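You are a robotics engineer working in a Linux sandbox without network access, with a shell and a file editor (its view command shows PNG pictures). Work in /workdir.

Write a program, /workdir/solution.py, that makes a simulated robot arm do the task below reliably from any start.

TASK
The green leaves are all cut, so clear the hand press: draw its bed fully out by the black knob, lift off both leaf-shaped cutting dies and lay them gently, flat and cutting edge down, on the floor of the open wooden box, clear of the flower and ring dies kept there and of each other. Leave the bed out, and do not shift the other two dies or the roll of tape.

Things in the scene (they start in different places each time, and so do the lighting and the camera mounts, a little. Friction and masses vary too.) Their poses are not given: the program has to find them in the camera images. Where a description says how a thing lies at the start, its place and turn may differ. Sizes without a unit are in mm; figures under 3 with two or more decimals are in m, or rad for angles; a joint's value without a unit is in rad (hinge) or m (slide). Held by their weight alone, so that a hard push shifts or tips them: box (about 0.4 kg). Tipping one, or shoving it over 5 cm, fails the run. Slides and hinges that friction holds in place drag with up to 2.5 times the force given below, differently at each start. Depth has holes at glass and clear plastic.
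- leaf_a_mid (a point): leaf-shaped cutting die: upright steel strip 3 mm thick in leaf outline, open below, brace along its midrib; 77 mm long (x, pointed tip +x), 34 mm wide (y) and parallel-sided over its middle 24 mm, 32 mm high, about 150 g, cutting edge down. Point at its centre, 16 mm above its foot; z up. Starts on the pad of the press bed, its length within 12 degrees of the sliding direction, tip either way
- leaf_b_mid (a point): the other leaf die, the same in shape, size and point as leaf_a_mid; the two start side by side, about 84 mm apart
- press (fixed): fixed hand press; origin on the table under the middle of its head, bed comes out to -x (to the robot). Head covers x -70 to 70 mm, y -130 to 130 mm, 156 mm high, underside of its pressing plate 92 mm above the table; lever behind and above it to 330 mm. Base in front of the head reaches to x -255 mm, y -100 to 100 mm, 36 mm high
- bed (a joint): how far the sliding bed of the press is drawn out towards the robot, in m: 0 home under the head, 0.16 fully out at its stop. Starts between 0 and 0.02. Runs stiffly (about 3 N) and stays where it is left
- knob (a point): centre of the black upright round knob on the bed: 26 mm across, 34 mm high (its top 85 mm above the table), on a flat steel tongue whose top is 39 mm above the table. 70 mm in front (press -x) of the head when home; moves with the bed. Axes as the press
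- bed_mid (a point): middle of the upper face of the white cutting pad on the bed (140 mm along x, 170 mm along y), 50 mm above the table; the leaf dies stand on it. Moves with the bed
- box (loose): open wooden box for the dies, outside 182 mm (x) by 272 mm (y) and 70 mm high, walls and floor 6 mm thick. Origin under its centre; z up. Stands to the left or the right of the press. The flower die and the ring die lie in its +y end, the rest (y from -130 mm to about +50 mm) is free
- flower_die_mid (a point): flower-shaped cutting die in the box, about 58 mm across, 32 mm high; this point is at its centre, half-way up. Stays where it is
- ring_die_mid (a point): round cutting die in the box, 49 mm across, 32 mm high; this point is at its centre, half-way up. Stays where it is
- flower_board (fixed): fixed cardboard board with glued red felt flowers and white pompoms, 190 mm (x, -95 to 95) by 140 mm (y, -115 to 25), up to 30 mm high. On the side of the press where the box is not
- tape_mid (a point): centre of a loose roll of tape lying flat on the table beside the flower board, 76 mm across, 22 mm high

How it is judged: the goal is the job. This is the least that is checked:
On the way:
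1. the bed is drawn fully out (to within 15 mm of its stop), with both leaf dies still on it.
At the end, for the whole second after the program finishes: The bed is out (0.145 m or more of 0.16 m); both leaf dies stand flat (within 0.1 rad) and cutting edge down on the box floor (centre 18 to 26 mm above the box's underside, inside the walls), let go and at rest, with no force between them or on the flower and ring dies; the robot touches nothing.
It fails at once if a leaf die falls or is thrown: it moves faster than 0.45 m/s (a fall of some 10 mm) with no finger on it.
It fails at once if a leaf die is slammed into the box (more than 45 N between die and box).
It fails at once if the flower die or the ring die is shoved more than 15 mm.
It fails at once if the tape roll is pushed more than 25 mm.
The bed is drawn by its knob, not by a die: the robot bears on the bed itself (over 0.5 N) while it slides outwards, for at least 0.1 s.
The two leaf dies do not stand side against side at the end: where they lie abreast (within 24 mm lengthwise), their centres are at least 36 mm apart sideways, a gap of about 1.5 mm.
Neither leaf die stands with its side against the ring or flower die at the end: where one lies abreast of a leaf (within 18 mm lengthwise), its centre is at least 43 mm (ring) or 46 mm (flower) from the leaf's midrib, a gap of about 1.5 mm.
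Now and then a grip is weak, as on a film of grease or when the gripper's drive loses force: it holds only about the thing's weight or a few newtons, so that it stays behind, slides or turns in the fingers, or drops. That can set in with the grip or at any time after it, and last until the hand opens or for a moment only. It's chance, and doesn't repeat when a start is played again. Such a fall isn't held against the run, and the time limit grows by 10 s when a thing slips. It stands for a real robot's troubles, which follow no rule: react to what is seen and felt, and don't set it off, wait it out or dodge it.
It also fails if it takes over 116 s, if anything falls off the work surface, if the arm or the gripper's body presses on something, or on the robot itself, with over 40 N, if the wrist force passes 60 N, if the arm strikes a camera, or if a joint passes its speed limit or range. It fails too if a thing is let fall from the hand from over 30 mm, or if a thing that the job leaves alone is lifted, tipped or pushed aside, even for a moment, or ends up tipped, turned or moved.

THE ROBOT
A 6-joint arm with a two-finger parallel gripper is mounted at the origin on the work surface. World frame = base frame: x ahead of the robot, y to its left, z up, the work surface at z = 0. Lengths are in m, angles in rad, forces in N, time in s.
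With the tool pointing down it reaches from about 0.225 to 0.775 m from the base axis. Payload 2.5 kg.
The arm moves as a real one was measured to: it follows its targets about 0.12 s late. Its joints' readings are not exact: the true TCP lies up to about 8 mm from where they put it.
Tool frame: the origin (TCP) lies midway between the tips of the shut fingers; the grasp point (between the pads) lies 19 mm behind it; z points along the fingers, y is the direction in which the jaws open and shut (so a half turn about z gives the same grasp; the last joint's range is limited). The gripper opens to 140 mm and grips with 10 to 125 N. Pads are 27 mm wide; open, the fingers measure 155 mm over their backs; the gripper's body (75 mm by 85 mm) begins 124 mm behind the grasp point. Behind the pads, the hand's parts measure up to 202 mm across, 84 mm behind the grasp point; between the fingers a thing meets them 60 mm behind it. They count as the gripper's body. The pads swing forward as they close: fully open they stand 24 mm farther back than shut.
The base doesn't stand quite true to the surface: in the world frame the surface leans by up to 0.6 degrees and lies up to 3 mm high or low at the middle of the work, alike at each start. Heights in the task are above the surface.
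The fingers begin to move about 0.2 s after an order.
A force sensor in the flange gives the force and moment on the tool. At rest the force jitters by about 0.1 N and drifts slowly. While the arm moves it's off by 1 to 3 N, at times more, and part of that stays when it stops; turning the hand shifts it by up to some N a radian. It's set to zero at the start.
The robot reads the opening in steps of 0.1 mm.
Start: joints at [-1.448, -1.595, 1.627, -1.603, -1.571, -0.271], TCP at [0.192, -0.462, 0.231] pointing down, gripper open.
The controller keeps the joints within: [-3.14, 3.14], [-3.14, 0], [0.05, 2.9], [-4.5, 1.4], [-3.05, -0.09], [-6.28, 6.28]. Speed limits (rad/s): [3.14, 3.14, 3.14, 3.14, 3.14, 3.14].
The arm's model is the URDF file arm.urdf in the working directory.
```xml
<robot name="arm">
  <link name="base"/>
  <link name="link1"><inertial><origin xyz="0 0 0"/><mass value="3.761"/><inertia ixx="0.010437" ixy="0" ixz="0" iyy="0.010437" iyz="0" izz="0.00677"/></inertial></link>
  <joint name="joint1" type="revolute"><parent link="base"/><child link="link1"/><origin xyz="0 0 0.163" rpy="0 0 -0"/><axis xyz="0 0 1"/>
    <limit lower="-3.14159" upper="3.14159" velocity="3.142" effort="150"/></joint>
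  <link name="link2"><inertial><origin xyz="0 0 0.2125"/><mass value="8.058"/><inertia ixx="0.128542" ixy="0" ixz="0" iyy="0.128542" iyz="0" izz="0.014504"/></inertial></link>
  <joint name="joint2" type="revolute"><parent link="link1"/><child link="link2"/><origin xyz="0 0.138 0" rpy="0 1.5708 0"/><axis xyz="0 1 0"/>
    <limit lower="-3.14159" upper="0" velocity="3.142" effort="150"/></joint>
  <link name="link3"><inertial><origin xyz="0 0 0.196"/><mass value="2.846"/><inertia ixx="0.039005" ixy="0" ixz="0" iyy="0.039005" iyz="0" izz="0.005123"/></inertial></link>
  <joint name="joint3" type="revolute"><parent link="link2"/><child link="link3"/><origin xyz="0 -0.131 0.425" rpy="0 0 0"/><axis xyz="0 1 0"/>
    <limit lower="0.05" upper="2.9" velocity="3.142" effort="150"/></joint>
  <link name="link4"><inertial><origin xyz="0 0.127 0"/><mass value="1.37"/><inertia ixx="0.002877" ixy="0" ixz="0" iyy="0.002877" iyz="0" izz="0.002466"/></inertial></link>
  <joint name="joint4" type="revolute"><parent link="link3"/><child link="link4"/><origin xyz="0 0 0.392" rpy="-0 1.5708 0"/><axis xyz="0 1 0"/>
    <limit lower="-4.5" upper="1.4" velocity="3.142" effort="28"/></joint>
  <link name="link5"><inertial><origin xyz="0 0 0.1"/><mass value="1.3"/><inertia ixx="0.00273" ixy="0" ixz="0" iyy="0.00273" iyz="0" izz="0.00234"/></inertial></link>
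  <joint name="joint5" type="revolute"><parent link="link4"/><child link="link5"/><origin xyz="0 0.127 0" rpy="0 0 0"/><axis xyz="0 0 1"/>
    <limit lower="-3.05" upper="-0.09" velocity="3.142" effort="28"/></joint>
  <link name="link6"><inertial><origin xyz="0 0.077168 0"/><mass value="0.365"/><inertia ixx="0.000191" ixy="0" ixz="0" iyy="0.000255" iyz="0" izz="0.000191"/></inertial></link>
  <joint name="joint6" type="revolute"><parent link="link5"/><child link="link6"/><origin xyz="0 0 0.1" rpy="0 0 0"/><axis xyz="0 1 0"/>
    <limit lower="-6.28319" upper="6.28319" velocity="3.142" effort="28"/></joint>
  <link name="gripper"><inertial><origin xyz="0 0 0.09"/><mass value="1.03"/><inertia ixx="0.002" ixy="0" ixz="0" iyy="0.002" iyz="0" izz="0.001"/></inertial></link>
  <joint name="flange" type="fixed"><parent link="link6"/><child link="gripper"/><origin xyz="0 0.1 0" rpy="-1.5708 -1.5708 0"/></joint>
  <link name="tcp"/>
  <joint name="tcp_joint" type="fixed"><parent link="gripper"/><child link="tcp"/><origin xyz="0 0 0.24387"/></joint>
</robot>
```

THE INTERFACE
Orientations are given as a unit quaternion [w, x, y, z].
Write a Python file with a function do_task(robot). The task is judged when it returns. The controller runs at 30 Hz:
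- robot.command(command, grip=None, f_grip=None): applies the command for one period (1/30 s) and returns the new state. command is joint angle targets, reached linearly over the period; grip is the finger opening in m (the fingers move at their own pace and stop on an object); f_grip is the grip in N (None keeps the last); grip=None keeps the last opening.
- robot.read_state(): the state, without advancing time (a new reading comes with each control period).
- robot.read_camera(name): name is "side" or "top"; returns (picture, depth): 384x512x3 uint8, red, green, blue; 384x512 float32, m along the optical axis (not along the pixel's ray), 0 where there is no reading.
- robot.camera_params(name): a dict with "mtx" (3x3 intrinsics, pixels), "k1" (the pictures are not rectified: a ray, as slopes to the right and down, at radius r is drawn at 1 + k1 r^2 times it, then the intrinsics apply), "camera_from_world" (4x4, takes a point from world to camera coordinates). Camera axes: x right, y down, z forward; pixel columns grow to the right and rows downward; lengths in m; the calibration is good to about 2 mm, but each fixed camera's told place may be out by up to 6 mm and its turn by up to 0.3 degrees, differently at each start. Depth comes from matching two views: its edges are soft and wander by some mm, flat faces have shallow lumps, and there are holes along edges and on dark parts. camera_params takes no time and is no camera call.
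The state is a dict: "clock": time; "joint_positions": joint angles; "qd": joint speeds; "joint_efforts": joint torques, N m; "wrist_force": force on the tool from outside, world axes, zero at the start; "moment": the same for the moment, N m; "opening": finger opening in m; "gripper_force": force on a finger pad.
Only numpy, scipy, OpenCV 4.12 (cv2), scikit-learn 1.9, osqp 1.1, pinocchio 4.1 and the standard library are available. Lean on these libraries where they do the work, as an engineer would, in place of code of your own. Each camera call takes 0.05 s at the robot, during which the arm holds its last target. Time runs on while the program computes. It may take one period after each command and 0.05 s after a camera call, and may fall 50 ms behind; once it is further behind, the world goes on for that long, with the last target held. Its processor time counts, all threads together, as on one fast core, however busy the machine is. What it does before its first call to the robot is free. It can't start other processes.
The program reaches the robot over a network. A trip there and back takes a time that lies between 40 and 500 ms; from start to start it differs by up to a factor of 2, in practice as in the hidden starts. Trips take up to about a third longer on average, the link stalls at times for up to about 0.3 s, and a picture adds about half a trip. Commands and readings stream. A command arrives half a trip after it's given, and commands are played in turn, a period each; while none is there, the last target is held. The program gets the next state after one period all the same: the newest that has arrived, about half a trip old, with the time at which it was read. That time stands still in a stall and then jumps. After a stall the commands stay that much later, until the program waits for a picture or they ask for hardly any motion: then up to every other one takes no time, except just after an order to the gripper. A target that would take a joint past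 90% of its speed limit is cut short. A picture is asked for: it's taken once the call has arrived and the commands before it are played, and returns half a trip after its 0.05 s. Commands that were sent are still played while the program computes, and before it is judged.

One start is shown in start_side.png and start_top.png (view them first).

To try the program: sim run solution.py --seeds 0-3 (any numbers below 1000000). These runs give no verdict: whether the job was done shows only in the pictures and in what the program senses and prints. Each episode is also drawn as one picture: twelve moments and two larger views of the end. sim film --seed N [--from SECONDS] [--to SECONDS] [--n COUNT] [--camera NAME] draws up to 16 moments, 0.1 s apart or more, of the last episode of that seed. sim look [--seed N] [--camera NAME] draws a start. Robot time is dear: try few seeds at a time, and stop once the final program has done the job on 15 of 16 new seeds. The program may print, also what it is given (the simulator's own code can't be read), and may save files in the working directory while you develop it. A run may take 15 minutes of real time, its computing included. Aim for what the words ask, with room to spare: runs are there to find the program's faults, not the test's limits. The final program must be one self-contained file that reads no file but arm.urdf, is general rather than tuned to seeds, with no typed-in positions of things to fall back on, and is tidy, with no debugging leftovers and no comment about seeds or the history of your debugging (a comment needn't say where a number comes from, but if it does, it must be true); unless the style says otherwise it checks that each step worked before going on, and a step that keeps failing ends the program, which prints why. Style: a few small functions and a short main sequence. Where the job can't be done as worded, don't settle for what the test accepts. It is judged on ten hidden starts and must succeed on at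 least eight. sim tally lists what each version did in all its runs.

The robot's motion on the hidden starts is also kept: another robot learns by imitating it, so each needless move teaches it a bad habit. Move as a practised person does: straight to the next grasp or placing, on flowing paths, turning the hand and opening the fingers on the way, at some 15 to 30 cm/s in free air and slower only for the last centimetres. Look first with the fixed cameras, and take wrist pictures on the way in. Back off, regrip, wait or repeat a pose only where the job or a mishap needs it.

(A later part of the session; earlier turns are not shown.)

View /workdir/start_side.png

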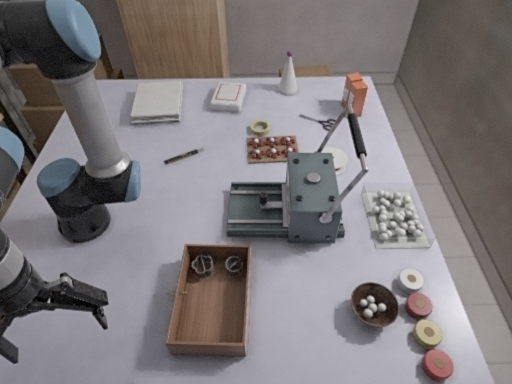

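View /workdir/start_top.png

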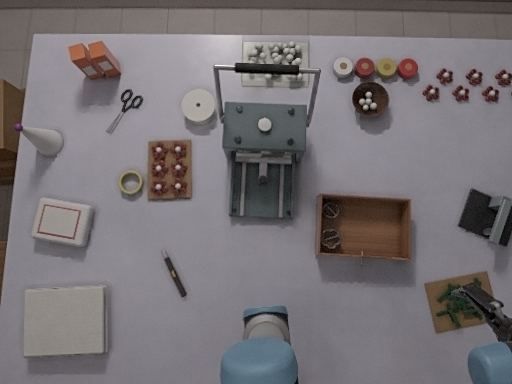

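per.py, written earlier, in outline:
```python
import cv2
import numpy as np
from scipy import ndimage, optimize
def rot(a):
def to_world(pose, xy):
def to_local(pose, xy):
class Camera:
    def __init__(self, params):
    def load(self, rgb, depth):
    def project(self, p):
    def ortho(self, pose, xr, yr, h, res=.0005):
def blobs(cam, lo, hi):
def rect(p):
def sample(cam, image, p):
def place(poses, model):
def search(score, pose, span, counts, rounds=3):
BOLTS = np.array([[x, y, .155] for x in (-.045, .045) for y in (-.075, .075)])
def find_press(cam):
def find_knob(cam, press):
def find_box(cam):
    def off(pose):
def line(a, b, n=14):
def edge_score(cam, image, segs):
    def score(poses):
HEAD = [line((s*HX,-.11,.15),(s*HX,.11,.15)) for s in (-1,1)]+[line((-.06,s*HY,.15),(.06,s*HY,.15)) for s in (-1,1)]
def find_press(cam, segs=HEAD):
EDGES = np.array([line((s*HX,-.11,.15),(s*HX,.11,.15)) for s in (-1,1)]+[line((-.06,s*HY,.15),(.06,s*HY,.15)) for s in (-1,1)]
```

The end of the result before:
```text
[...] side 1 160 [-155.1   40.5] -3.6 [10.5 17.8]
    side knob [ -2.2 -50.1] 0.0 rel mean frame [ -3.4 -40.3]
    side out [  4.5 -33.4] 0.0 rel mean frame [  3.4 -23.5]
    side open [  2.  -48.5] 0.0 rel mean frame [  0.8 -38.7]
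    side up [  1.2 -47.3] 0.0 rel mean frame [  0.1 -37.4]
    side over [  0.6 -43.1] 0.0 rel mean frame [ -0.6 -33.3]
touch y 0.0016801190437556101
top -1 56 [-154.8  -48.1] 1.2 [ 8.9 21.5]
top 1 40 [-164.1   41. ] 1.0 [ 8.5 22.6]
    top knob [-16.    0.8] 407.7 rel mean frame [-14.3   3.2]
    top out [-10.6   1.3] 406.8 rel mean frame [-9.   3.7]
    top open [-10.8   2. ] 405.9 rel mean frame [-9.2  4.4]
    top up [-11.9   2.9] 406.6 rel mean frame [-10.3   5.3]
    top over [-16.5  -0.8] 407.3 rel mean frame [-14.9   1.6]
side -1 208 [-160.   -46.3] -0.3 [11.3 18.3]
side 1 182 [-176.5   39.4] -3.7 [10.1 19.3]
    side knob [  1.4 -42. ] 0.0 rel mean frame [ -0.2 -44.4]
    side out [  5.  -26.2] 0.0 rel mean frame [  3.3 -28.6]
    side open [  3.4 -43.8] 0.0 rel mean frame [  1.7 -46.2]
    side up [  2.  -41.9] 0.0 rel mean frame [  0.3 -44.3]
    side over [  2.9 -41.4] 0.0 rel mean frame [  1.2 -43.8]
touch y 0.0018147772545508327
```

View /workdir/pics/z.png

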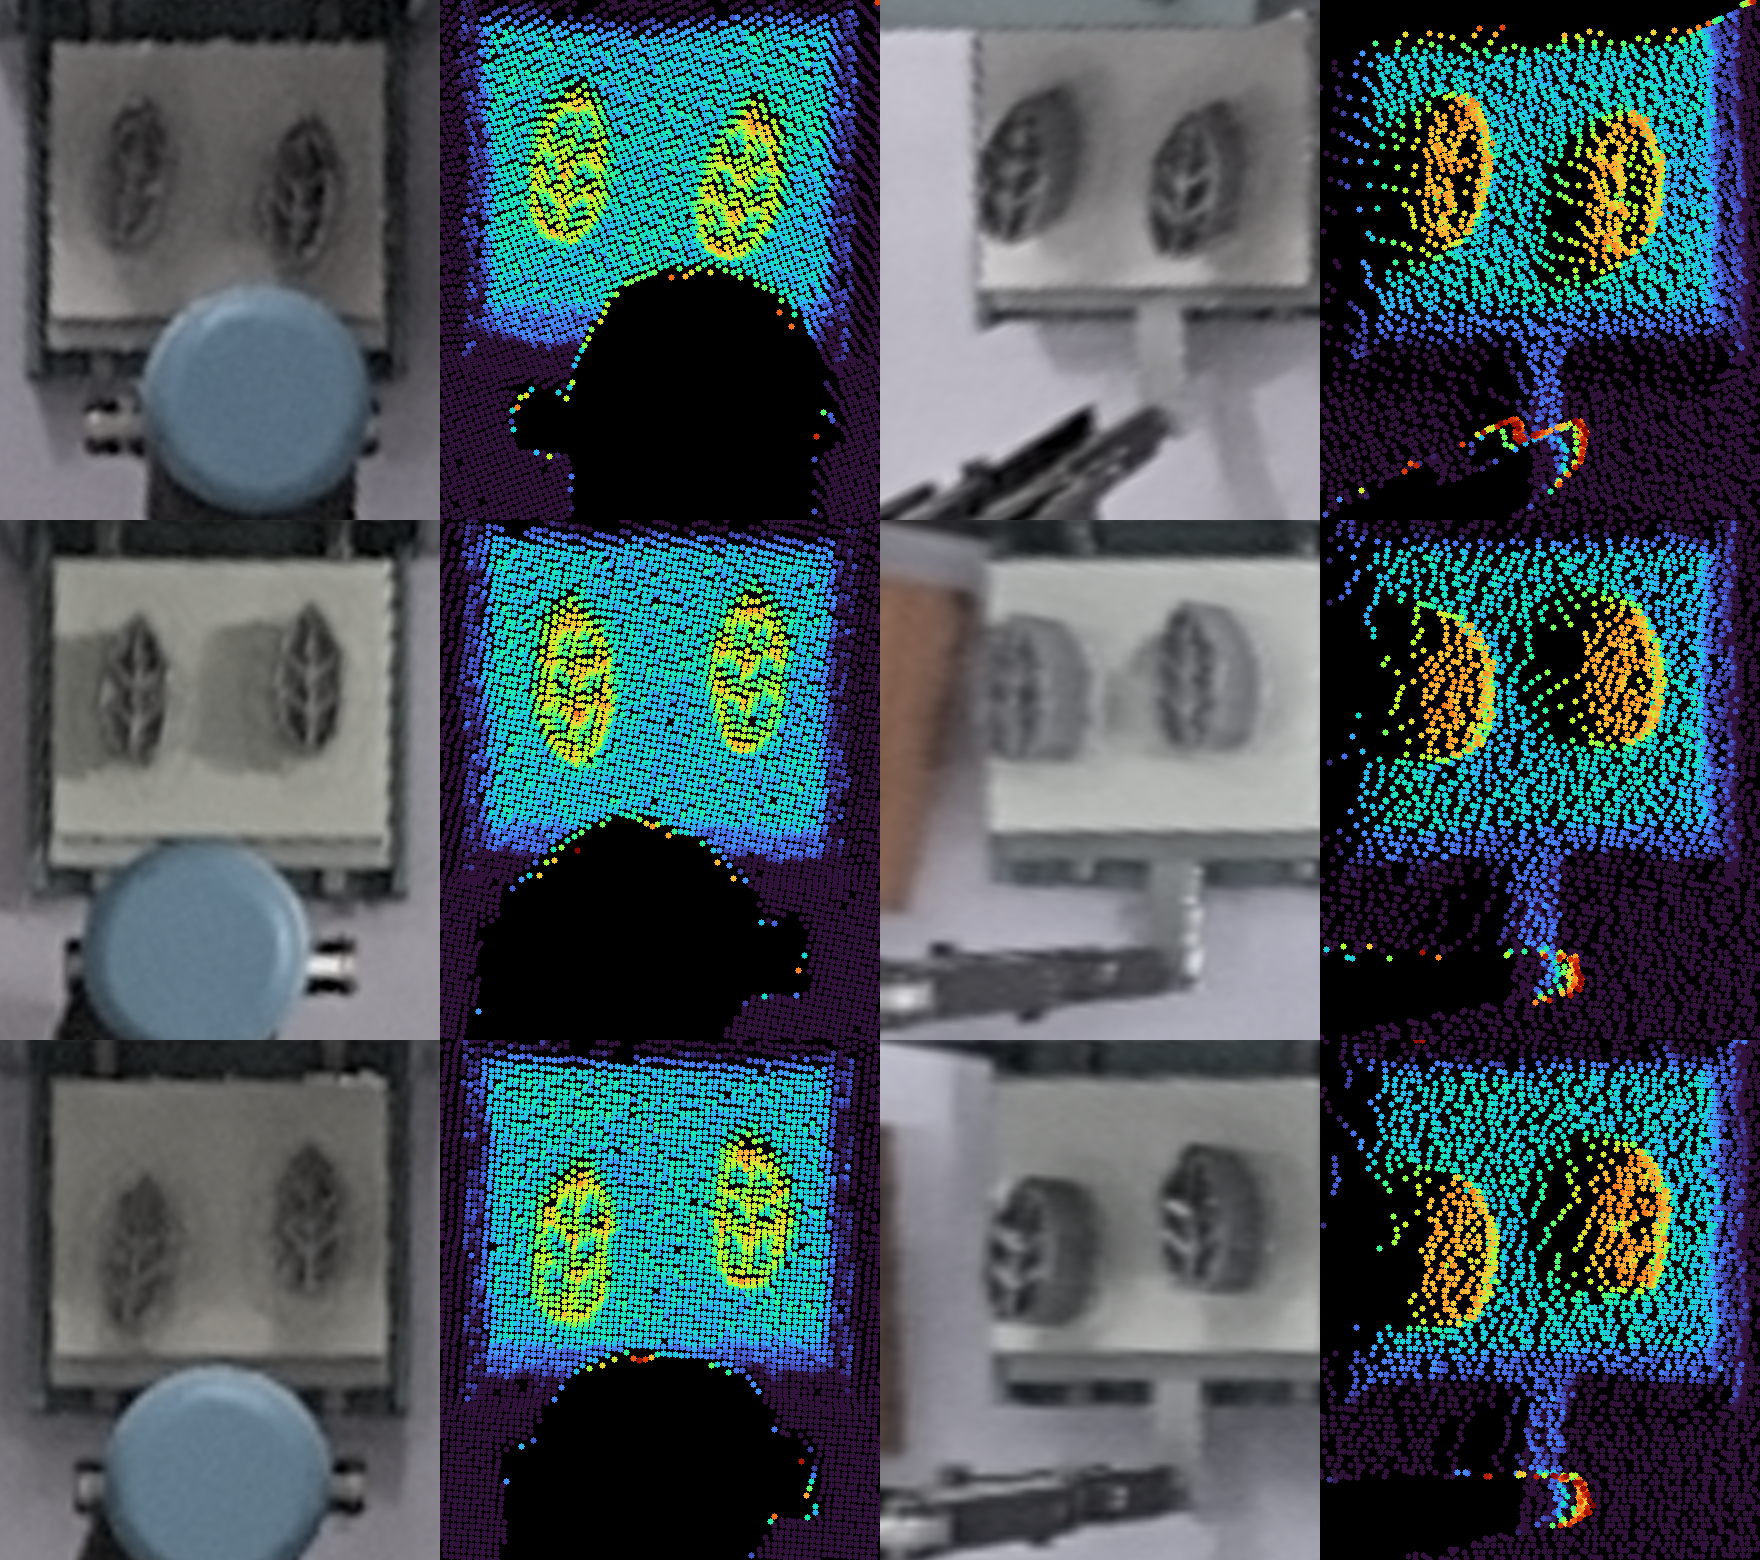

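```bash
cd /workdir; cat > t5.py <<'E'
from per import *
import pickle,glob,time
np.set_printoptions(precision=1,suppress=True,linewidth=170)
rows=[]
for f in sorted(glob.glob('d/e*.pkl')):
    d=pickle.load(open(f,'rb'));r=[];L=d['log'];press=d['press'];print(f,press[2],d['y'])
    for n,ps in zip(('top','side'),d['ps']):
      c=Camera(d[n+'_p']);c.load(*d['pics'][0][1][n])
      tag,pic,tg,q,op=d['pics'][3];c.load(*pic[n])
      p=c.points.reshape(-1,3);p=p[np.isfinite(p[:,0])&(p[:,2]<.1)];q=to_local(ps,p[:,:2])
      for s in(-1,1):
        m=(abs(q[:,0]+.16)<.06)&(abs(q[:,1]-s*.042)<.036)&(p[:,2]>(.06 if n=='top' else .068));w,v=np.linalg.eigh(np.cov(q[m].T))
        print(' ',n,s,m.sum(),q[m].mean(0)*1e3,np.degrees(np.arctan(v[1,1]/v[0,1])).round(1),np.sqrt(w)*1e3)
      for tag,pic,tg,_,op in d['pics'][1:]:
        c.load(*pic[n]);p=c.points.reshape(-1,3);ok=np.isfinite(p[:,0]);p=p[ok];rgb=c.rgb.reshape(-1,3)[ok]
        q=to_local(ps,p[:,:2])-to_local(press,tg[:2]);h=p[:,2]-tg[2]
        if n=='top':
            m=(np.hypot(*q.T)<.07)&(h>.39)&(rgb[:,2]>1.25*rgb[:,0]);print('    cap',tag,q[m].mean(0)*1e3,np.median(h[m])*1e3)
        else:
            m=(abs(q[:,0])<.045)&(q[:,1]<0)&(q[:,1]>-.1)&(h>.04)&(h<.11)
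            m2=(abs(q[:,0])<.06)&(abs(q[:,1])<.06)&(h>.2)&(h<.25)
            o=optimize.least_squares(lambda z:np.hypot(*(q[m2]-z[:2]).T)-z[2],[0,0,.038],loss='cauchy',f_scale=.002).x
            print('    fing',tag,np.percentile(q[m,0],[10,90]).mean()*1e3,'cyl',o*1e3)
            if tag in('open','up'):
              im=np.zeros((450,400,3),np.uint8)
              for (x,y),z in zip(q,h):
                if abs(x)<.07 and abs(y)<.1 and -.02<z<.28:
                    col=cv2.applyColorMap(np.uint8([[(y+.1)/.2*255]]),cv2.COLORMAP_TURBO)[0,0].tolist()
                    cv2.circle(im,(int(100+x*1500),int(420-z*1500)),1,col,-1);cv2.circle(im,(int(330+y*1500),int(420-z*1500)),1,col,-1)
              cv2.line(im,(100,0),(100,450),(255,255,255));cv2.line(im,(0,420),(400,420),(255,255,255));r.append(im)
    rows.append(np.vstack(r))
cv2.imwrite('pics/z.png',np.hstack(rows))
E
python3 t5.py
```

View /workdir/pics/z.png

```text
d/e640.pkl -0.3343447430526655 -0.0013014387571835474
  top -1 199 [-161.6  -37.3] -14.0 [10.  21.1]
  top 1 193 [-154.5   47.6] 5.6 [ 9.6 20. ]
    cap knob [-9.3  1.9] 406.92936458983377
    cap out [-5.8  2.4] 405.51558580889304
    cap open [-6.8  2.6] 405.6151851703127
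    cap up [-7.9  2.8] 405.5716815282305
    cap over [-8.9  1. ] 407.1629757533656
  side -1 222 [-162.2  -39.5] -15.6 [10.4 20. ]
  side 1 212 [-156.5   43.3] 2.4 [10.7 20.1]
    fing knob 5.152340281607559 cyl [-1.4  1.7 38.8]
    fing out 6.070058642552234 cyl [ 0.4  0.8 35.3]
    fing open 5.327082128281729 cyl [ 1.   2.7 35.8]
    fing up 4.255238900460006 cyl [ 0.4  0.2 34.2]
    fing over 2.1435915796936693 cyl [ 0.6  0.5 35.5]
d/e664.pkl -0.3553415895076375 -0.0017032814775135834
  top -1 218 [-164.5  -39. ] -11.8 [ 9.8 23.8]
  top 1 183 [-157.1   45.6] -0.7 [10.4 21.3]
    cap knob [-5.2  5.1] 406.68849909011305
    cap out [-1.7  5.9] 406.27301880493036
    cap open [-1.4  6.2] 405.2246774114596
    cap up [-3.4  6.4] 405.38362976247674
    cap over [-5.9  4. ] 406.60493017831254
  side -1 216 [-163.8  -41.6] -13.7 [10.5 20.8]
  side 1 199 [-155.4   42.6] -14.1 [ 9.8 20. ]
    fing knob 7.741287538481299 cyl [ 3.5  3.1 36.2]
    fing out 13.061885509521062 cyl [ 6.6  0.5 35.8]
    fing open 8.792320068957753 cyl [ 5.1  0.6 35.5]
    fing up 6.493147248230289 cyl [ 1.3  3.9 38. ]
    fing over 7.825661027963194 cyl [ 4.5  1.7 35.1]
d/e665.pkl 0.17908709806504955 0.0016801190437556101
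  top -1 191 [-147.1  -43.9] -5.9 [ 9.6 21. ]
  top 1 218 [-152.    42.6] -0.6 [10.1 20.5]
    cap knob [-9.3  2. ] 406.15707940231107
    cap out [-6.1  3. ] 405.65477833747883
    cap open [-6.2  3.2] 404.9718283176424
    cap up [-7.5  4. ] 405.42059606474146
    cap over [-9.2  2. ] 405.92271719148465
  side -1 195 [-148.3  -43.4] 4.1 [11.6 17.5]
  side 1 181 [-153.9   40.7] 2.8 [11.1 18.8]
    fing knob -0.4423659905041762 cyl [-0.8  1.6 35.5]
    fing out 2.66325486799387 cyl [-0.5  0.9 35.4]
    fing open 0.15405635674511747 cyl [-2.3 -1.9 34. ]
    fing up -0.12040647026136889 cyl [-2.1  1.7 35.8]
    fing over -0.5761405786563756 cyl [-2.   1.1 35.3]
d/e677.pkl 0.10151455800097182 0.0018147772545508327
  top -1 185 [-157.9  -45.7] -0.7 [10.7 19.4]
  top 1 177 [-174.1   42.6] -4.5 [ 9.9 21.2]
    cap knob [-7.4  1. ] 407.16932198348854
    cap out [-3.2  1.5] 406.14805512977483
    cap open [-3.1  2.1] 405.4452269609058
    cap up [-4.4  2.8] 406.0770586731112
    cap over [-7.6  0.3] 406.7886034575925
  side -1 213 [-159.5  -46.5] -1.4 [10.9 18.6]
  side 1 193 [-177.4   39.8] -3.0 [10.7 19. ]
    fing knob 1.204271088859776 cyl [ 1.  -1.8 34.7]
    fing out 3.1608461619863593 cyl [ 2.6 -4.8 33.4]
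    fing open 1.250677790650634 cyl [ 1.1 -5.7 32.8]
    fing up 1.004479735798272 cyl [ 0.4 -1.4 36.3]
    fing over 2.0868591516149473 cyl [-0.2 -4.7 34. ]
```

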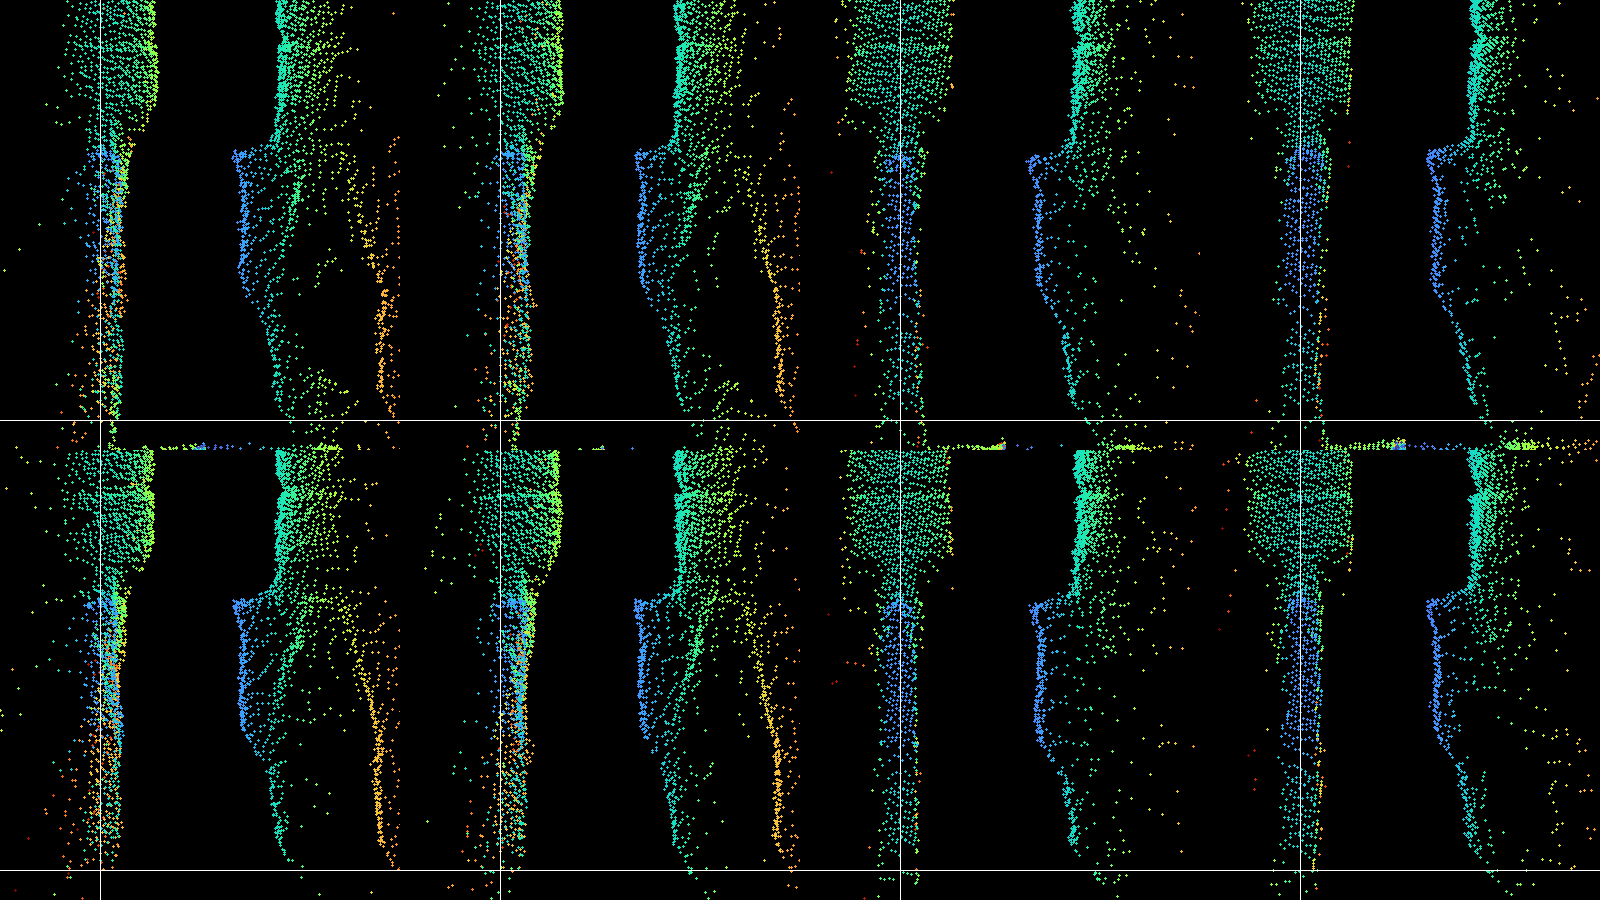

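```bash
cd /workdir; cat > solution.py <<'E'
"""Clear the hand press: draw its bed out by the knob and lay both leaf dies in the wooden box.

A planar pose is (x, y, yaw). A hand pose is (x, y, z, yaw), fingers down, jaws along the pose's y.
Heights are above the table. Units are m, rad, N and s.
"""
from collections import namedtuple

import cv2
import numpy as np
import pinocchio as pin
from scipy import ndimage, optimize

DT = 1 / 30
FAST, NEAR, CREEP = 0.28, 0.10, 0.006          # speeds: free air, last centimetres, feeling for contact
GRIP = 12                                      # light, so that the pads slide before anything is pressed hard
HEAD_TOP, PAD_TOP, KNOB_TOP = 0.150, 0.050, 0.085
KNOB_OUT, KNOB_WIDTH = -0.300, 0.026           # the knob's x in the press frame with the bed at its stop
BOX_INNER, BOX_FLOOR, BOX_RIM = np.array([0.085, 0.130]), 0.006, 0.070
LEAF_HEIGHT, LEAF_WIDTH = 0.032, 0.034
TIP_LIFT = 0.012                               # fingertips above the foot of a held die
CARRY = 0.100                                  # height of a carried die's foot
GRID_ORIGIN, GRID_SHAPE, CELL = np.array([0.24, -0.64]), (270, 640), 0.002

Leaf = namedtuple("Leaf", "pose foot")


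class Failure(Exception):
    """A step that cannot be completed."""


# ---------------------------------------------------------------- geometry

def rotation(yaw):
    return np.array([[np.cos(yaw), -np.sin(yaw)], [np.sin(yaw), np.cos(yaw)]])


def to_world(pose, xy):
    return np.asarray(xy) @ rotation(pose[2]).T + pose[:2]


def to_local(pose, xy):
    return (np.asarray(xy) - pose[:2]) @ rotation(pose[2])


def nearest_yaw(yaw, reference=0.0):
    """The half-turn equivalent of yaw that is nearest to the reference."""
    return reference + (yaw - reference + np.pi / 2) % np.pi - np.pi / 2


def bounding_rectangle(points):
    """Pose (long side along y) and size of the least rectangle round the points."""
    centre, size, angle = cv2.minAreaRect(points[:, :2].astype(np.float32) * 1000)
    yaw = np.radians(angle) + (np.pi / 2 if size[0] > size[1] else 0)
    return np.r_[np.divide(centre, 1000), nearest_yaw(yaw)], np.sort(size) / 1000


def placed(poses, model):
    """Model points (m, 3) at each of the planar poses (n, 3), as (n, m, 3)."""
    c, s = np.cos(poses[:, 2:]), np.sin(poses[:, 2:])
    x, y, z = model.T
    return np.stack([poses[:, :1] + c * x - s * y, poses[:, 1:2] + s * x + c * y, z + 0 * c], -1)


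def best_pose(score, pose, span, counts):
    """Coarse-to-fine grid search for the planar pose with the highest score."""
    span = np.array(span)
    for _ in range(3):
        offsets = np.meshgrid(*[np.linspace(-s, s, n) for s, n in zip(span, counts)])
        poses = pose + np.stack(offsets, -1).reshape(-1, 3)
        pose = poses[np.argmax(score(poses))]
        span, counts = 2 * span / (np.array(counts) - 1), (7, 7, 7)
    return pose


def in_leaf(xy, margin=0.0):
    """Which points, given in a leaf die's frame, lie within its outline grown by the margin."""
    taper = np.maximum(abs(xy[..., 0]) - 0.012, 0) / (0.0265 + margin)
    return taper ** 1.5 + (xy[..., 1] / (LEAF_WIDTH / 2 + margin)) ** 2 < 1


def lattice(half_x, half_y, step=CELL):
    """Points (nx, ny, 2) that fill a rectangle centred on the origin."""
    axes = [step * np.arange(-round(h / step), round(h / step) + 1) for h in (half_x, half_y)]
    return np.stack(np.meshgrid(*axes, indexing="ij"), -1)


GRID = GRID_ORIGIN + CELL * np.moveaxis(np.indices(GRID_SHAPE), 0, -1)
LEAF_PATCH = lattice(0.04, 0.04)
LEAF_AREA = LEAF_PATCH[in_leaf(LEAF_PATCH)]


def cells(xy):
    """Grid indices of positions; those off the grid go to its border."""
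    index = np.clip(np.rint((xy - GRID_ORIGIN) / CELL), 0, np.subtract(GRID_SHAPE, 1)).astype(int)
    return index[..., 0], index[..., 1]


# ---------------------------------------------------------------- seeing

class Camera:
    """A fixed camera, whose points are given as (x, y, height above the table)."""

    def __init__(self, robot, name):
        params = robot.camera_params(name)
        self.robot, self.name = robot, name
        self.mtx, self.k1 = np.array(params["mtx"]), params["k1"]
        self.pose = np.linalg.inv(params["camera_from_world"])
        pixels = np.dstack(np.mgrid[:384, :512][::-1]).astype(np.float32).reshape(-1, 1, 2)
        slopes = cv2.undistortPoints(pixels, self.mtx, np.array([self.k1, 0, 0, 0]))[:, 0]
        self.rays = (np.c_[slopes, np.ones(len(slopes))] @ self.pose[:3, :3].T).reshape(384, 512, 3)
        self.table = None
        self.shift = np.zeros(2)

    def look(self):
        self.rgb, depth = self.robot.read_camera(self.name)
        points = self.rays * np.where(depth > 0, depth, np.nan)[..., None] + self.pose[:3, 3]
        if self.table is None:
            self.table = fit_table(points[::3, ::3].reshape(-1, 3))
        points[..., 2] -= points[..., :2] @ self.table[:2] + self.table[2]
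        self.points = points

    def between(self, low, high):
        """Points in a band of heights, in the frame that the cameras share."""
        height = self.points[..., 2]
        return self.points[(height > low) & (height < high)] + np.r_[self.shift, 0]

    def sample(self, image, points):
        """The image's values where the points appear."""
        world = points.copy()
        world[..., 2] += points[..., :2] @ self.table[:2] + self.table[2]
        local = (world - self.pose[:3, 3]) @ self.pose[:3, :3]
        slopes = local[..., :2] / local[..., 2:]
        slopes *= 1 + self.k1 * (slopes ** 2).sum(-1, keepdims=True)
        uv = slopes * np.diag(self.mtx)[:2] + self.mtx[:2, 2]
        return ndimage.map_coordinates(image, [uv[..., 1], uv[..., 0]], order=1, mode="nearest")

    def groups(self, mask, gap=1):
        """Points of each sizeable patch of the mask, bridging gaps of some pixels."""
        labels, _ = ndimage.label(ndimage.binary_dilation(mask, iterations=gap))
        sizeable = np.flatnonzero(np.bincount(labels[mask], minlength=1) > 100)
        return [self.points[mask & (labels == i)] for i in sizeable]


def fit_table(points):
    """Plane z = a x + b y + c through the work surface."""
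    points = points[(abs(points - (0.5, 0, 0)) < (0.35, 0.5, 0.03)).all(1)]
    terms, keep = np.c_[points[:, :2], np.ones(len(points))], slice(None)
    for tolerance in (0.01, 0.006, 0.004, 0.004, 0.004):
        plane = np.linalg.lstsq(terms[keep], points[keep, 2], rcond=None)[0]
        keep = abs(terms @ plane - points[:, 2]) < tolerance
    return plane


def press_edges():
    """Point pairs astride the edges of the head's top, the two rails and the front of the base."""
    ends = [((x, -0.11, HEAD_TOP), (x, 0.11, HEAD_TOP)) for x in (-0.068, 0.068)]
    ends += [((-0.06, y, HEAD_TOP), (0.06, y, HEAD_TOP)) for y in (-0.118, 0.118)]
    ends += [((-0.245, y, 0.03), (-0.12, y, 0.03)) for y in (-0.066, -0.054, 0.054, 0.066)]
    ends += [((-0.255, -0.09, 0.022), (-0.255, 0.09, 0.022))]
    edges = np.array([np.linspace(a, b, 14) for a, b in ends])
    across = np.cross(edges[:, -1:] - edges[:, :1], (0, 0, 1))
    across *= 0.002 / np.linalg.norm(across, axis=-1, keepdims=True)
    return np.stack([edges + across, edges - across])


def find_press(camera):
    """The head's flat top gives a first pose, which the edges in the picture refine."""
    tops = camera.groups(abs(camera.points[..., 2] - HEAD_TOP) < 0.007)
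    pose, size = bounding_rectangle(max(tops, key=len)) if tops else (None, (0, 0))
    if not 0.12 < size[0] < 0.17:
        raise Failure(f"the {camera.name} camera does not show the press")
    image = cv2.GaussianBlur(np.log(camera.rgb[..., 0] + np.float32(5)), (0, 0), 0.6)
    edges = press_edges()

    def contrast(poses):
        values = camera.sample(image, placed(poses, edges.reshape(-1, 3))).reshape(-1, *edges.shape[:-1])
        return abs((values[:, 0] - values[:, 1]).mean(-1)).sum(-1)

    return best_pose(contrast, pose, (0.009, 0.021, 0.06), (7, 15, 9))


def find_box(camera):
    """Pose of the box from its brown rim, with +y towards the dies that are kept in it."""
    red, green, blue = np.moveaxis(camera.rgb, -1, 0)
    mask = (abs(camera.points[..., 2] - 0.062) < 0.018) & (red > 1.25 * blue) & (red > 1.1 * green)
    misfit = lambda points: abs(bounding_rectangle(points)[1] - 2 * (BOX_INNER + 0.006)).sum()
    rim = min(camera.groups(mask, gap=3), key=misfit, default=None)
    if rim is None or misfit(rim) > 0.1:
        raise Failure(f"the {camera.name} camera does not show the box")
    rim = rim[:, :2] + camera.shift
    off_wall = lambda pose: (abs(to_local(pose, rim)) - (BOX_INNER + 0.003)).max(1)
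    pose = optimize.least_squares(off_wall, bounding_rectangle(rim)[0], loss="cauchy", f_scale=0.003).x
    contents = to_local(pose, camera.between(0.018, 0.045)[:, :2])
    contents = contents[(abs(contents) < BOX_INNER - 0.015).all(1)]
    return pose + (0, 0, np.pi * (np.median(contents[:, 1]) < 0))


class Scene:
    """What the two cameras tell of the press, the box and the dies."""

    def __init__(self, robot):
        self.cameras = self.top, self.side = Camera(robot, "top"), Camera(robot, "side")
        self.look()
        seen = [find_press(camera) for camera in self.cameras]
        self.press = np.mean(seen, 0)
        for camera, pose in zip(self.cameras, seen):
            camera.shift = self.press[:2] - pose[:2]
        self.table = np.mean([camera.table for camera in self.cameras], 0)
        self.box = find_box(self.top)
        self.ground = self.map_ground()
        self.hand_offset = np.zeros(2)

    def look(self):
        for camera in self.cameras:
            camera.look()

    def hand_pose(self, frame, height, xy=(0, 0)):
        """The hand pose over a point of a frame, turned as that frame."""
        position = to_world(frame, xy) + self.hand_offset
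        return np.r_[position, height + position @ self.table[:2] + self.table[2], nearest_yaw(frame[2])]

    def map_ground(self):
        """Height map of all but the leaf dies, as it will be with the bed out."""
        points = self.top.between(-0.02, 0.17)
        ground = np.zeros(GRID_SHAPE, np.float32)
        np.maximum.at(ground, cells(points[:, :2]), points[:, 2])
        ground = ndimage.grey_dilation(ground, 3)
        x, y = np.moveaxis(to_local(self.press, GRID), -1, 0)
        ground[(abs(x + 0.165) < 0.085) & (abs(y) < 0.092)] = PAD_TOP
        ground[(abs(x + 0.28) < 0.04) & (abs(y) < 0.02)] = 0.04
        ground[np.hypot(x - KNOB_OUT, y) < 0.02] = KNOB_TOP
        return ground

    def knob_x(self):
        """Where along the slide the knob's top is."""
        points = np.vstack([camera.between(KNOB_TOP - 0.008, KNOB_TOP + 0.008) for camera in self.cameras])
        x, y = to_local(self.press, points[:, :2]).T
        x = x[(abs(y) < 0.016) & (x > KNOB_OUT - 0.025) & (x < -0.115)]
        if len(x) < 10:
            raise Failure("the knob is not to be seen")
        return x[abs(x - np.median(x)) < 0.018].mean()

    def leaf_evidence(self):
        """A map that is positive where something stands on the ground and negative where that is bare."""
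        evidence = np.zeros(GRID_SHAPE, np.float32)
        for camera, least in zip(self.cameras, (0.009, 0.016)):
            points = camera.between(-0.02, 0.125)
            index = cells(points[:, :2])
            rise = points[:, 2] - self.ground[index]
            votes = np.zeros(GRID_SHAPE, np.float32)
            np.add.at(votes, index, 1.0 * (rise > least) - 1.0 * (rise < 0.005))
            evidence += np.clip(2.5 * cv2.GaussianBlur(votes, (0, 0), 1), -1, 1)
        evidence[[0, -1]] = evidence[:, [0, -1]] = 0
        return evidence

    def find_leaves(self):
        """Both leaf dies, wherever they stand."""
        evidence, leaves = self.leaf_evidence(), []
        yaws = np.arange(-6, 6) * np.pi / 12
        fits = np.array([cv2.filter2D(evidence, -1, in_leaf(LEAF_PATCH @ rotation(yaw)) / len(LEAF_AREA)) for yaw in yaws])
        model = np.c_[LEAF_AREA, np.zeros(len(LEAF_AREA))][::3]

        def overlap(poses):
            index = (placed(poses, model)[..., :2] - GRID_ORIGIN) / CELL
            return ndimage.map_coordinates(evidence, np.moveaxis(index, -1, 0), order=1).mean(1)

        for _ in range(2):
            k, i, j = np.unravel_index(np.argmax(fits), fits.shape)
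            print("fit", fits[k, i, j])
            if fits[k, i, j] < 0.3:
                raise Failure("a leaf die is not to be seen")
            pose = best_pose(overlap, np.r_[GRID[i, j], yaws[k]], (0.003, 0.003, 0.2), (5, 5, 7))
            fits[:, in_leaf(to_local(pose, GRID), margin=0.012)] = 0
            leaves.append(Leaf(pose, self.foot_height(pose)))
        return leaves

    def foot_height(self, pose):
        """Height of a die's foot: that of the level surface it stands on, if there is one."""
        points = np.vstack([camera.between(0.01, 0.125) for camera in self.cameras])
        foot = np.percentile(points[in_leaf(to_local(pose, points[:, :2])), 2], 92) - LEAF_HEIGHT
        print("foot", foot)
        if self.in_box(pose):
            level = BOX_FLOOR
        else:
            level = PAD_TOP if foot > PAD_TOP / 2 else 0.0
        return level if abs(foot - level) < 0.007 else foot

    def in_box(self, pose):
        return (abs(to_local(self.box, pose[:2])) < BOX_INNER).all()


# ---------------------------------------------------------------- moving

class Arm:
    """Streams smooth Cartesian paths, fingers down."""

    def __init__(self, robot):
        self.model = pin.buildModelFromUrdf("arm.urdf")
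        self.data, self.tcp = self.model.createData(), self.model.getFrameId("tcp")
        self.robot, self.state = robot, robot.read_state()
        self.joints = np.array(self.state["joint_positions"])
        self.target, self.velocity = self.measured(), np.zeros(4)
        self.grip = None

    @property
    def opening(self):
        return self.state["opening"]

    @property
    def force(self):
        return np.array(self.state["wrist_force"])

    def measured(self):
        pin.framesForwardKinematics(self.model, self.data, np.array(self.state["joint_positions"]))
        tool = self.data.oMf[self.tcp]
        return np.r_[tool.translation, np.arctan2(-tool.rotation[0, 1], tool.rotation[1, 1])]

    def step(self, pose):
        """Command a hand pose, and the opening in self.grip, for one period."""
        c, s = np.cos(pose[3]), np.sin(pose[3])
        axes = np.array([[-c, -s, 0], [-s, c, 0], [0, 0, -1]])
        for _ in range(3):
            jacobian = pin.computeFrameJacobian(self.model, self.data, self.joints, self.tcp, pin.LOCAL_WORLD_ALIGNED)
            tool = pin.updateFramePlacement(self.model, self.data, self.tcp)
            error = np.r_[pose[:3] - tool.translation, pin.log3(axes @ tool.rotation.T)]
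            self.joints = self.joints + np.linalg.solve(jacobian, error)
        self.target, self.velocity = pose, pose - self.target
        self.state = self.robot.command(self.joints, self.grip, GRIP)

    def path(self, *legs):
        """Poses, one a period, along legs of (hand pose, speed) with the corners rounded."""
        poses, times = [self.target], [0]
        for pose, speed in legs:
            change = pose - poses[-1]
            times.append(times[-1] + max(np.linalg.norm(change[:3]) / speed, abs(change[3]) / 1.5, 1e-3))
            poses.append(pose)
        window = np.hanning(14)[1:-1]
        clock = DT * np.arange(2 - len(window), np.ceil(times[-1] / DT) + len(window))
        return np.transpose([np.convolve(np.interp(clock, times, values), window / window.sum(), "valid")
                             for values in np.transpose(poses)])

    def move(self, *legs, until=lambda: False):
        """Follow the legs; brake and return True as soon as the condition holds."""
        for pose in self.path(*legs):
            self.step(pose)
            if until():
                while np.linalg.norm(self.velocity) > 0.0005:
                    self.step(self.target + 0.7 * self.velocity)
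                return True
        return False

    def wait(self, condition, timeout):
        for _ in range(round(timeout / DT)):
            if condition():
                return True
            self.step(self.target)
        return False

    def close(self):
        """Shut the fingers and wait until they bear on something or meet."""
        self.grip = 0.0
        self.wait(lambda: self.state["gripper_force"] > GRIP / 2 or self.opening < 0.005, 2.0)

    def release(self, opening):
        held, self.grip = self.opening, opening
        if not self.wait(lambda: self.opening > min(held + 0.006, opening - 0.001), 2.5):
            raise Failure("the fingers do not open")


# ---------------------------------------------------------------- the job

def pull_knob(arm, scene, start):
    """Grip the knob at press x = start and draw it out. True if the stop was felt with the knob in hand."""
    press, height = scene.press, KNOB_TOP - 0.026
    outward, sideways = -rotation(press[2])[:, 0], rotation(press[2])[:, 1]
    arm.grip = 0.06
    arm.move((scene.hand_pose(press, 0.14, (start - 0.02, 0)), FAST),
             (scene.hand_pose(press, 0.10, (start, 0)), FAST),
             (scene.hand_pose(press, height, (start, 0)), NEAR))
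    arm.close()
    lost = lambda: arm.opening < KNOB_WIDTH / 2
    slide = 0.0

    def follow(path, until):
        """Run along the path, giving way sideways to the slide as it deflects the arm."""
        nonlocal slide
        line = arm.target[:2] - slide * sideways
        for pose in path - np.r_[slide * sideways, 0, 0]:
            slide += 0.15 * (np.clip((arm.measured()[:2] - line) @ sideways, -0.015, 0.015) - slide)
            arm.step(pose + np.r_[slide * sideways, 0, 0])
            if until():
                return True
        return False

    follow(arm.path((scene.hand_pose(press, height, (KNOB_OUT + 0.02, 0)), 0.15),
                    (scene.hand_pose(press, height, (KNOB_OUT + 0.002, 0)), 0.06)), lost)
    scene.hand_offset += slide * sideways
    drag = -arm.force[:2] @ outward
    at_stop = lambda: -arm.force[:2] @ outward > drag + 7
    stopped = not lost() and arm.move((scene.hand_pose(press, height, (KNOB_OUT - 0.02, 0)), CREEP),
                                      until=lambda: at_stop() or lost())
    print("pull", slide, drag, stopped, to_local(press, arm.measured()[:2]))
    stopped = stopped and not lost()
    arm.release(0.06)
    return stopped


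def draw_bed(arm, scene):
    for _ in range(4):
        start = scene.knob_x()
        if start < KNOB_OUT + 0.004:
            return
        if pull_knob(arm, scene, start):
            return scene.look()
        print("The stop was not felt; looking for the knob again.")
        arm.move((arm.target + (0, 0, 0.08, 0), FAST))
        scene.look()
    raise Failure("the bed does not come out")


def around_head(scene, start, goal):
    """A pose on the way from start to goal that keeps hand and die in front of the press head."""
    (x0, y0), (x1, y1) = to_local(scene.press, [start[:2], goal[:2]])
    edge = np.copysign(0.15, y0 + y1)
    share = np.clip((edge - y0) / (y1 - y0 + 1e-9), 0, 1)
    pose = start + share * (goal - start)
    if 0 < share < 1:
        pose[:2] = to_world(scene.press, (min(x0 + share * (x1 - x0), -0.15), edge))
    return pose


def travel(arm, scene, goal):
    """Legs that rise, cross at carrying height and end in a slow descent to the goal."""
    top = scene.hand_pose(np.r_[goal[:2], 0], CARRY + TIP_LIFT)[2]
    up, over = arm.target.copy(), goal.copy()
    up[2], over[2] = max(up[2], top), top
    return [(up, 0.2), (around_head(scene, up, over), FAST), (over, FAST),
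            (np.r_[goal[:2], min(goal[2] + 0.025, top), goal[3]], 0.2), (goal, NEAR)]


def transfer(arm, scene, leaf, slot):
    """Take a die to its slot in the box. False if it was missed or lost."""
    arm.grip = 0.06
    arm.move(*travel(arm, scene, scene.hand_pose(leaf.pose, leaf.foot + TIP_LIFT)))
    arm.close()
    lost = lambda: arm.opening < LEAF_WIDTH / 2
    print("grip", arm.opening)
    rest = scene.hand_pose(slot, BOX_FLOOR + TIP_LIFT)
    if lost() or arm.move(*travel(arm, scene, rest + (0, 0, 0.002, 0)), until=lost):
        print("The die is not in the hand; looking for it.")
        return False
    free = arm.force[2]
    felt = arm.move((rest - (0, 0, 0.004, 0), CREEP), until=lambda: arm.force[2] > free + 4)
    print("place", felt, arm.measured()[2] - rest[2], arm.target[2] - rest[2], arm.opening)
    arm.release(LEAF_WIDTH + 0.014)
    return True


def step_back(arm, scene):
    """Lift the hand and draw it in, so that both cameras see the bed and the box."""
    up = scene.hand_pose(np.r_[arm.target[:2] - scene.hand_offset, arm.target[3]], CARRY + TIP_LIFT)
    arm.move((up, 0.2), (np.r_[0.28, up[1], up[2] + 0.03, up[3]], FAST))
    scene.look()


def do_task(robot):
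    try:
        arm, scene = Arm(robot), Scene(robot)
        draw_bed(arm, scene)
        leaves = scene.find_leaves()
        print(scene.press, scene.box, [(to_local(scene.press, l.pose[:2]), l.pose[2] - scene.press[2], l.foot) for l in leaves])
        leaves.sort(key=lambda l: np.linalg.norm(l.pose[:2] - scene.box[:2]))
        slots = [np.r_[to_world(scene.box, (0, y)), scene.box[2]] for y in (-0.07, -0.002)]
        slots.sort(key=lambda s: -np.linalg.norm(s[:2] - scene.press[:2]))
        for leaf, slot in zip(leaves, slots):
            if not transfer(arm, scene, leaf, slot):
                break
        step_back(arm, scene)
        print([(to_local(scene.box, l.pose[:2]), l.pose[2] - scene.box[2], l.foot) for l in scene.find_leaves()])
    except Failure as failure:
        print("Stopped:", failure)
E
cat > wrap.py <<'E'

# ---- development recorder
import pickle as _pk, os as _os
_do = do_task
class _Rec:
    def __init__(s, r): s.r=r; s.log=[]; s.pics=[]; s.par={}
    def read_state(s): return s.r.read_state()
    def camera_params(s,n): s.par[n]=s.r.camera_params(n); return s.par[n]
    def read_camera(s,n):
        p=s.r.read_camera(n); s.pics.append((n,p,len(s.log))); return p
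    def command(s,q,g=None,f=None):
        st=s.r.command(q,g,f); s.log.append((np.array(q),g,f,st)); return st
def do_task(robot):
    np.set_printoptions(precision=4,suppress=True,linewidth=200)
    r=_Rec(robot)
    try: _do(r)
    finally:
        name='d/r%08x.pkl'%int(abs(r.par['top']['camera_from_world'][0][3])*1e9)
        name=name[:-4]+'_%d.pkl'%len([f for f in _os.listdir('d') if f.startswith(name[2:-4])])
        _pk.dump((r.par,r.pics,r.log),open(name,'wb')); print(name)
E
cat > go.sh <<'E'
cat solution.py wrap.py > dev.py; sim run dev.py --seeds $1 | sed 's/np.float64//g;s/array//g'
E
cat > off.py <<'E'
import pickle,sys,time,glob,numpy as np
from solution import *
np.set_printoptions(precision=4,suppress=True,linewidth=200)
class Fake:
    def __init__(s,par,pics): s.par=par;s.pics=list(pics)
    def camera_params(s,n): return s.par[n]
    def read_camera(s,n):
        m,p,_=s.pics.pop(0);assert m==n;return p
if __name__=='__main__':
  for f in sorted(glob.glob('d/e*.pkl')):
    d=pickle.load(open(f,'rb'))
    r=Fake({n:d[n+'_p'] for n in('top','side')},[(n,d['pics'][k][1][n],0) for k in(0,3) for n in('top','side')])
    t=time.process_time();s=Scene(r);print(s.press,s.box,s.knob_x(),time.process_time()-t);t=time.process_time()
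    s.look();print([(to_local(s.press,l.pose[:2]),np.degrees(l.pose[2]-s.press[2]),l.foot) for l in s.find_leaves()],time.process_time()-t)
E
OMP_NUM_THREADS=1 OPENBLAS_NUM_THREADS=1 python3 off.py
```

```text
[ 0.6419 -0.0722 -0.3268] [ 0.4335 -0.3795 -0.1012] -0.13881564694730023 0.5839107960000001
fit 1.3303757
foot 0.04634756030717413
fit 1.224445
foot 0.046622881373884456
[(array([-0.1632, -0.0384]), np.float64(-11.698213384563358), 0.05), (array([-0.1564,  0.0473]), np.float64(5.42385252332858), 0.05)] 0.6685134169999998
[ 0.6697 -0.1141 -0.3582] [ 0.4487 -0.4057  0.0368] -0.15092789683655541 0.4123787609999998
fit 1.236278
foot 0.046013641700514585
fit 1.1710739
foot 0.046922261854178526
[(array([-0.1706, -0.0392]), np.float64(-9.05048751359481), 0.05), (array([-0.1576,  0.0447]), np.float64(-2.684289789918997), 0.05)] 0.6034599330000003
[0.6663 0.117  0.1763] [ 0.4647  0.3816 -0.0163] -0.15492333361115054 0.407848687
fit 1.2821726
foot 0.046799238473230614
fit 1.1327205
foot 0.046461684379675086
[(array([-0.1536,  0.0424]), np.float64(-1.890716722396817), 0.05), (array([-0.1475, -0.0435]), np.float64(0.655762367073509), 0.05)] 0.6170439790000004
[0.678  0.0698 0.0989] [0.4501 0.3702 0.1365] -0.14175091159376335 0.35556105100000046
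fit 1.215114
foot 0.04806028074223008
fit 1.1609366
foot 0.046218288797865215
[(array([-0.1581, -0.0453]), np.float64(2.3990654650085004), 0.05), (array([-0.1768,  0.0418]), np.float64(-5.664784984980862), 0.05)] 0.6185348900000003
```

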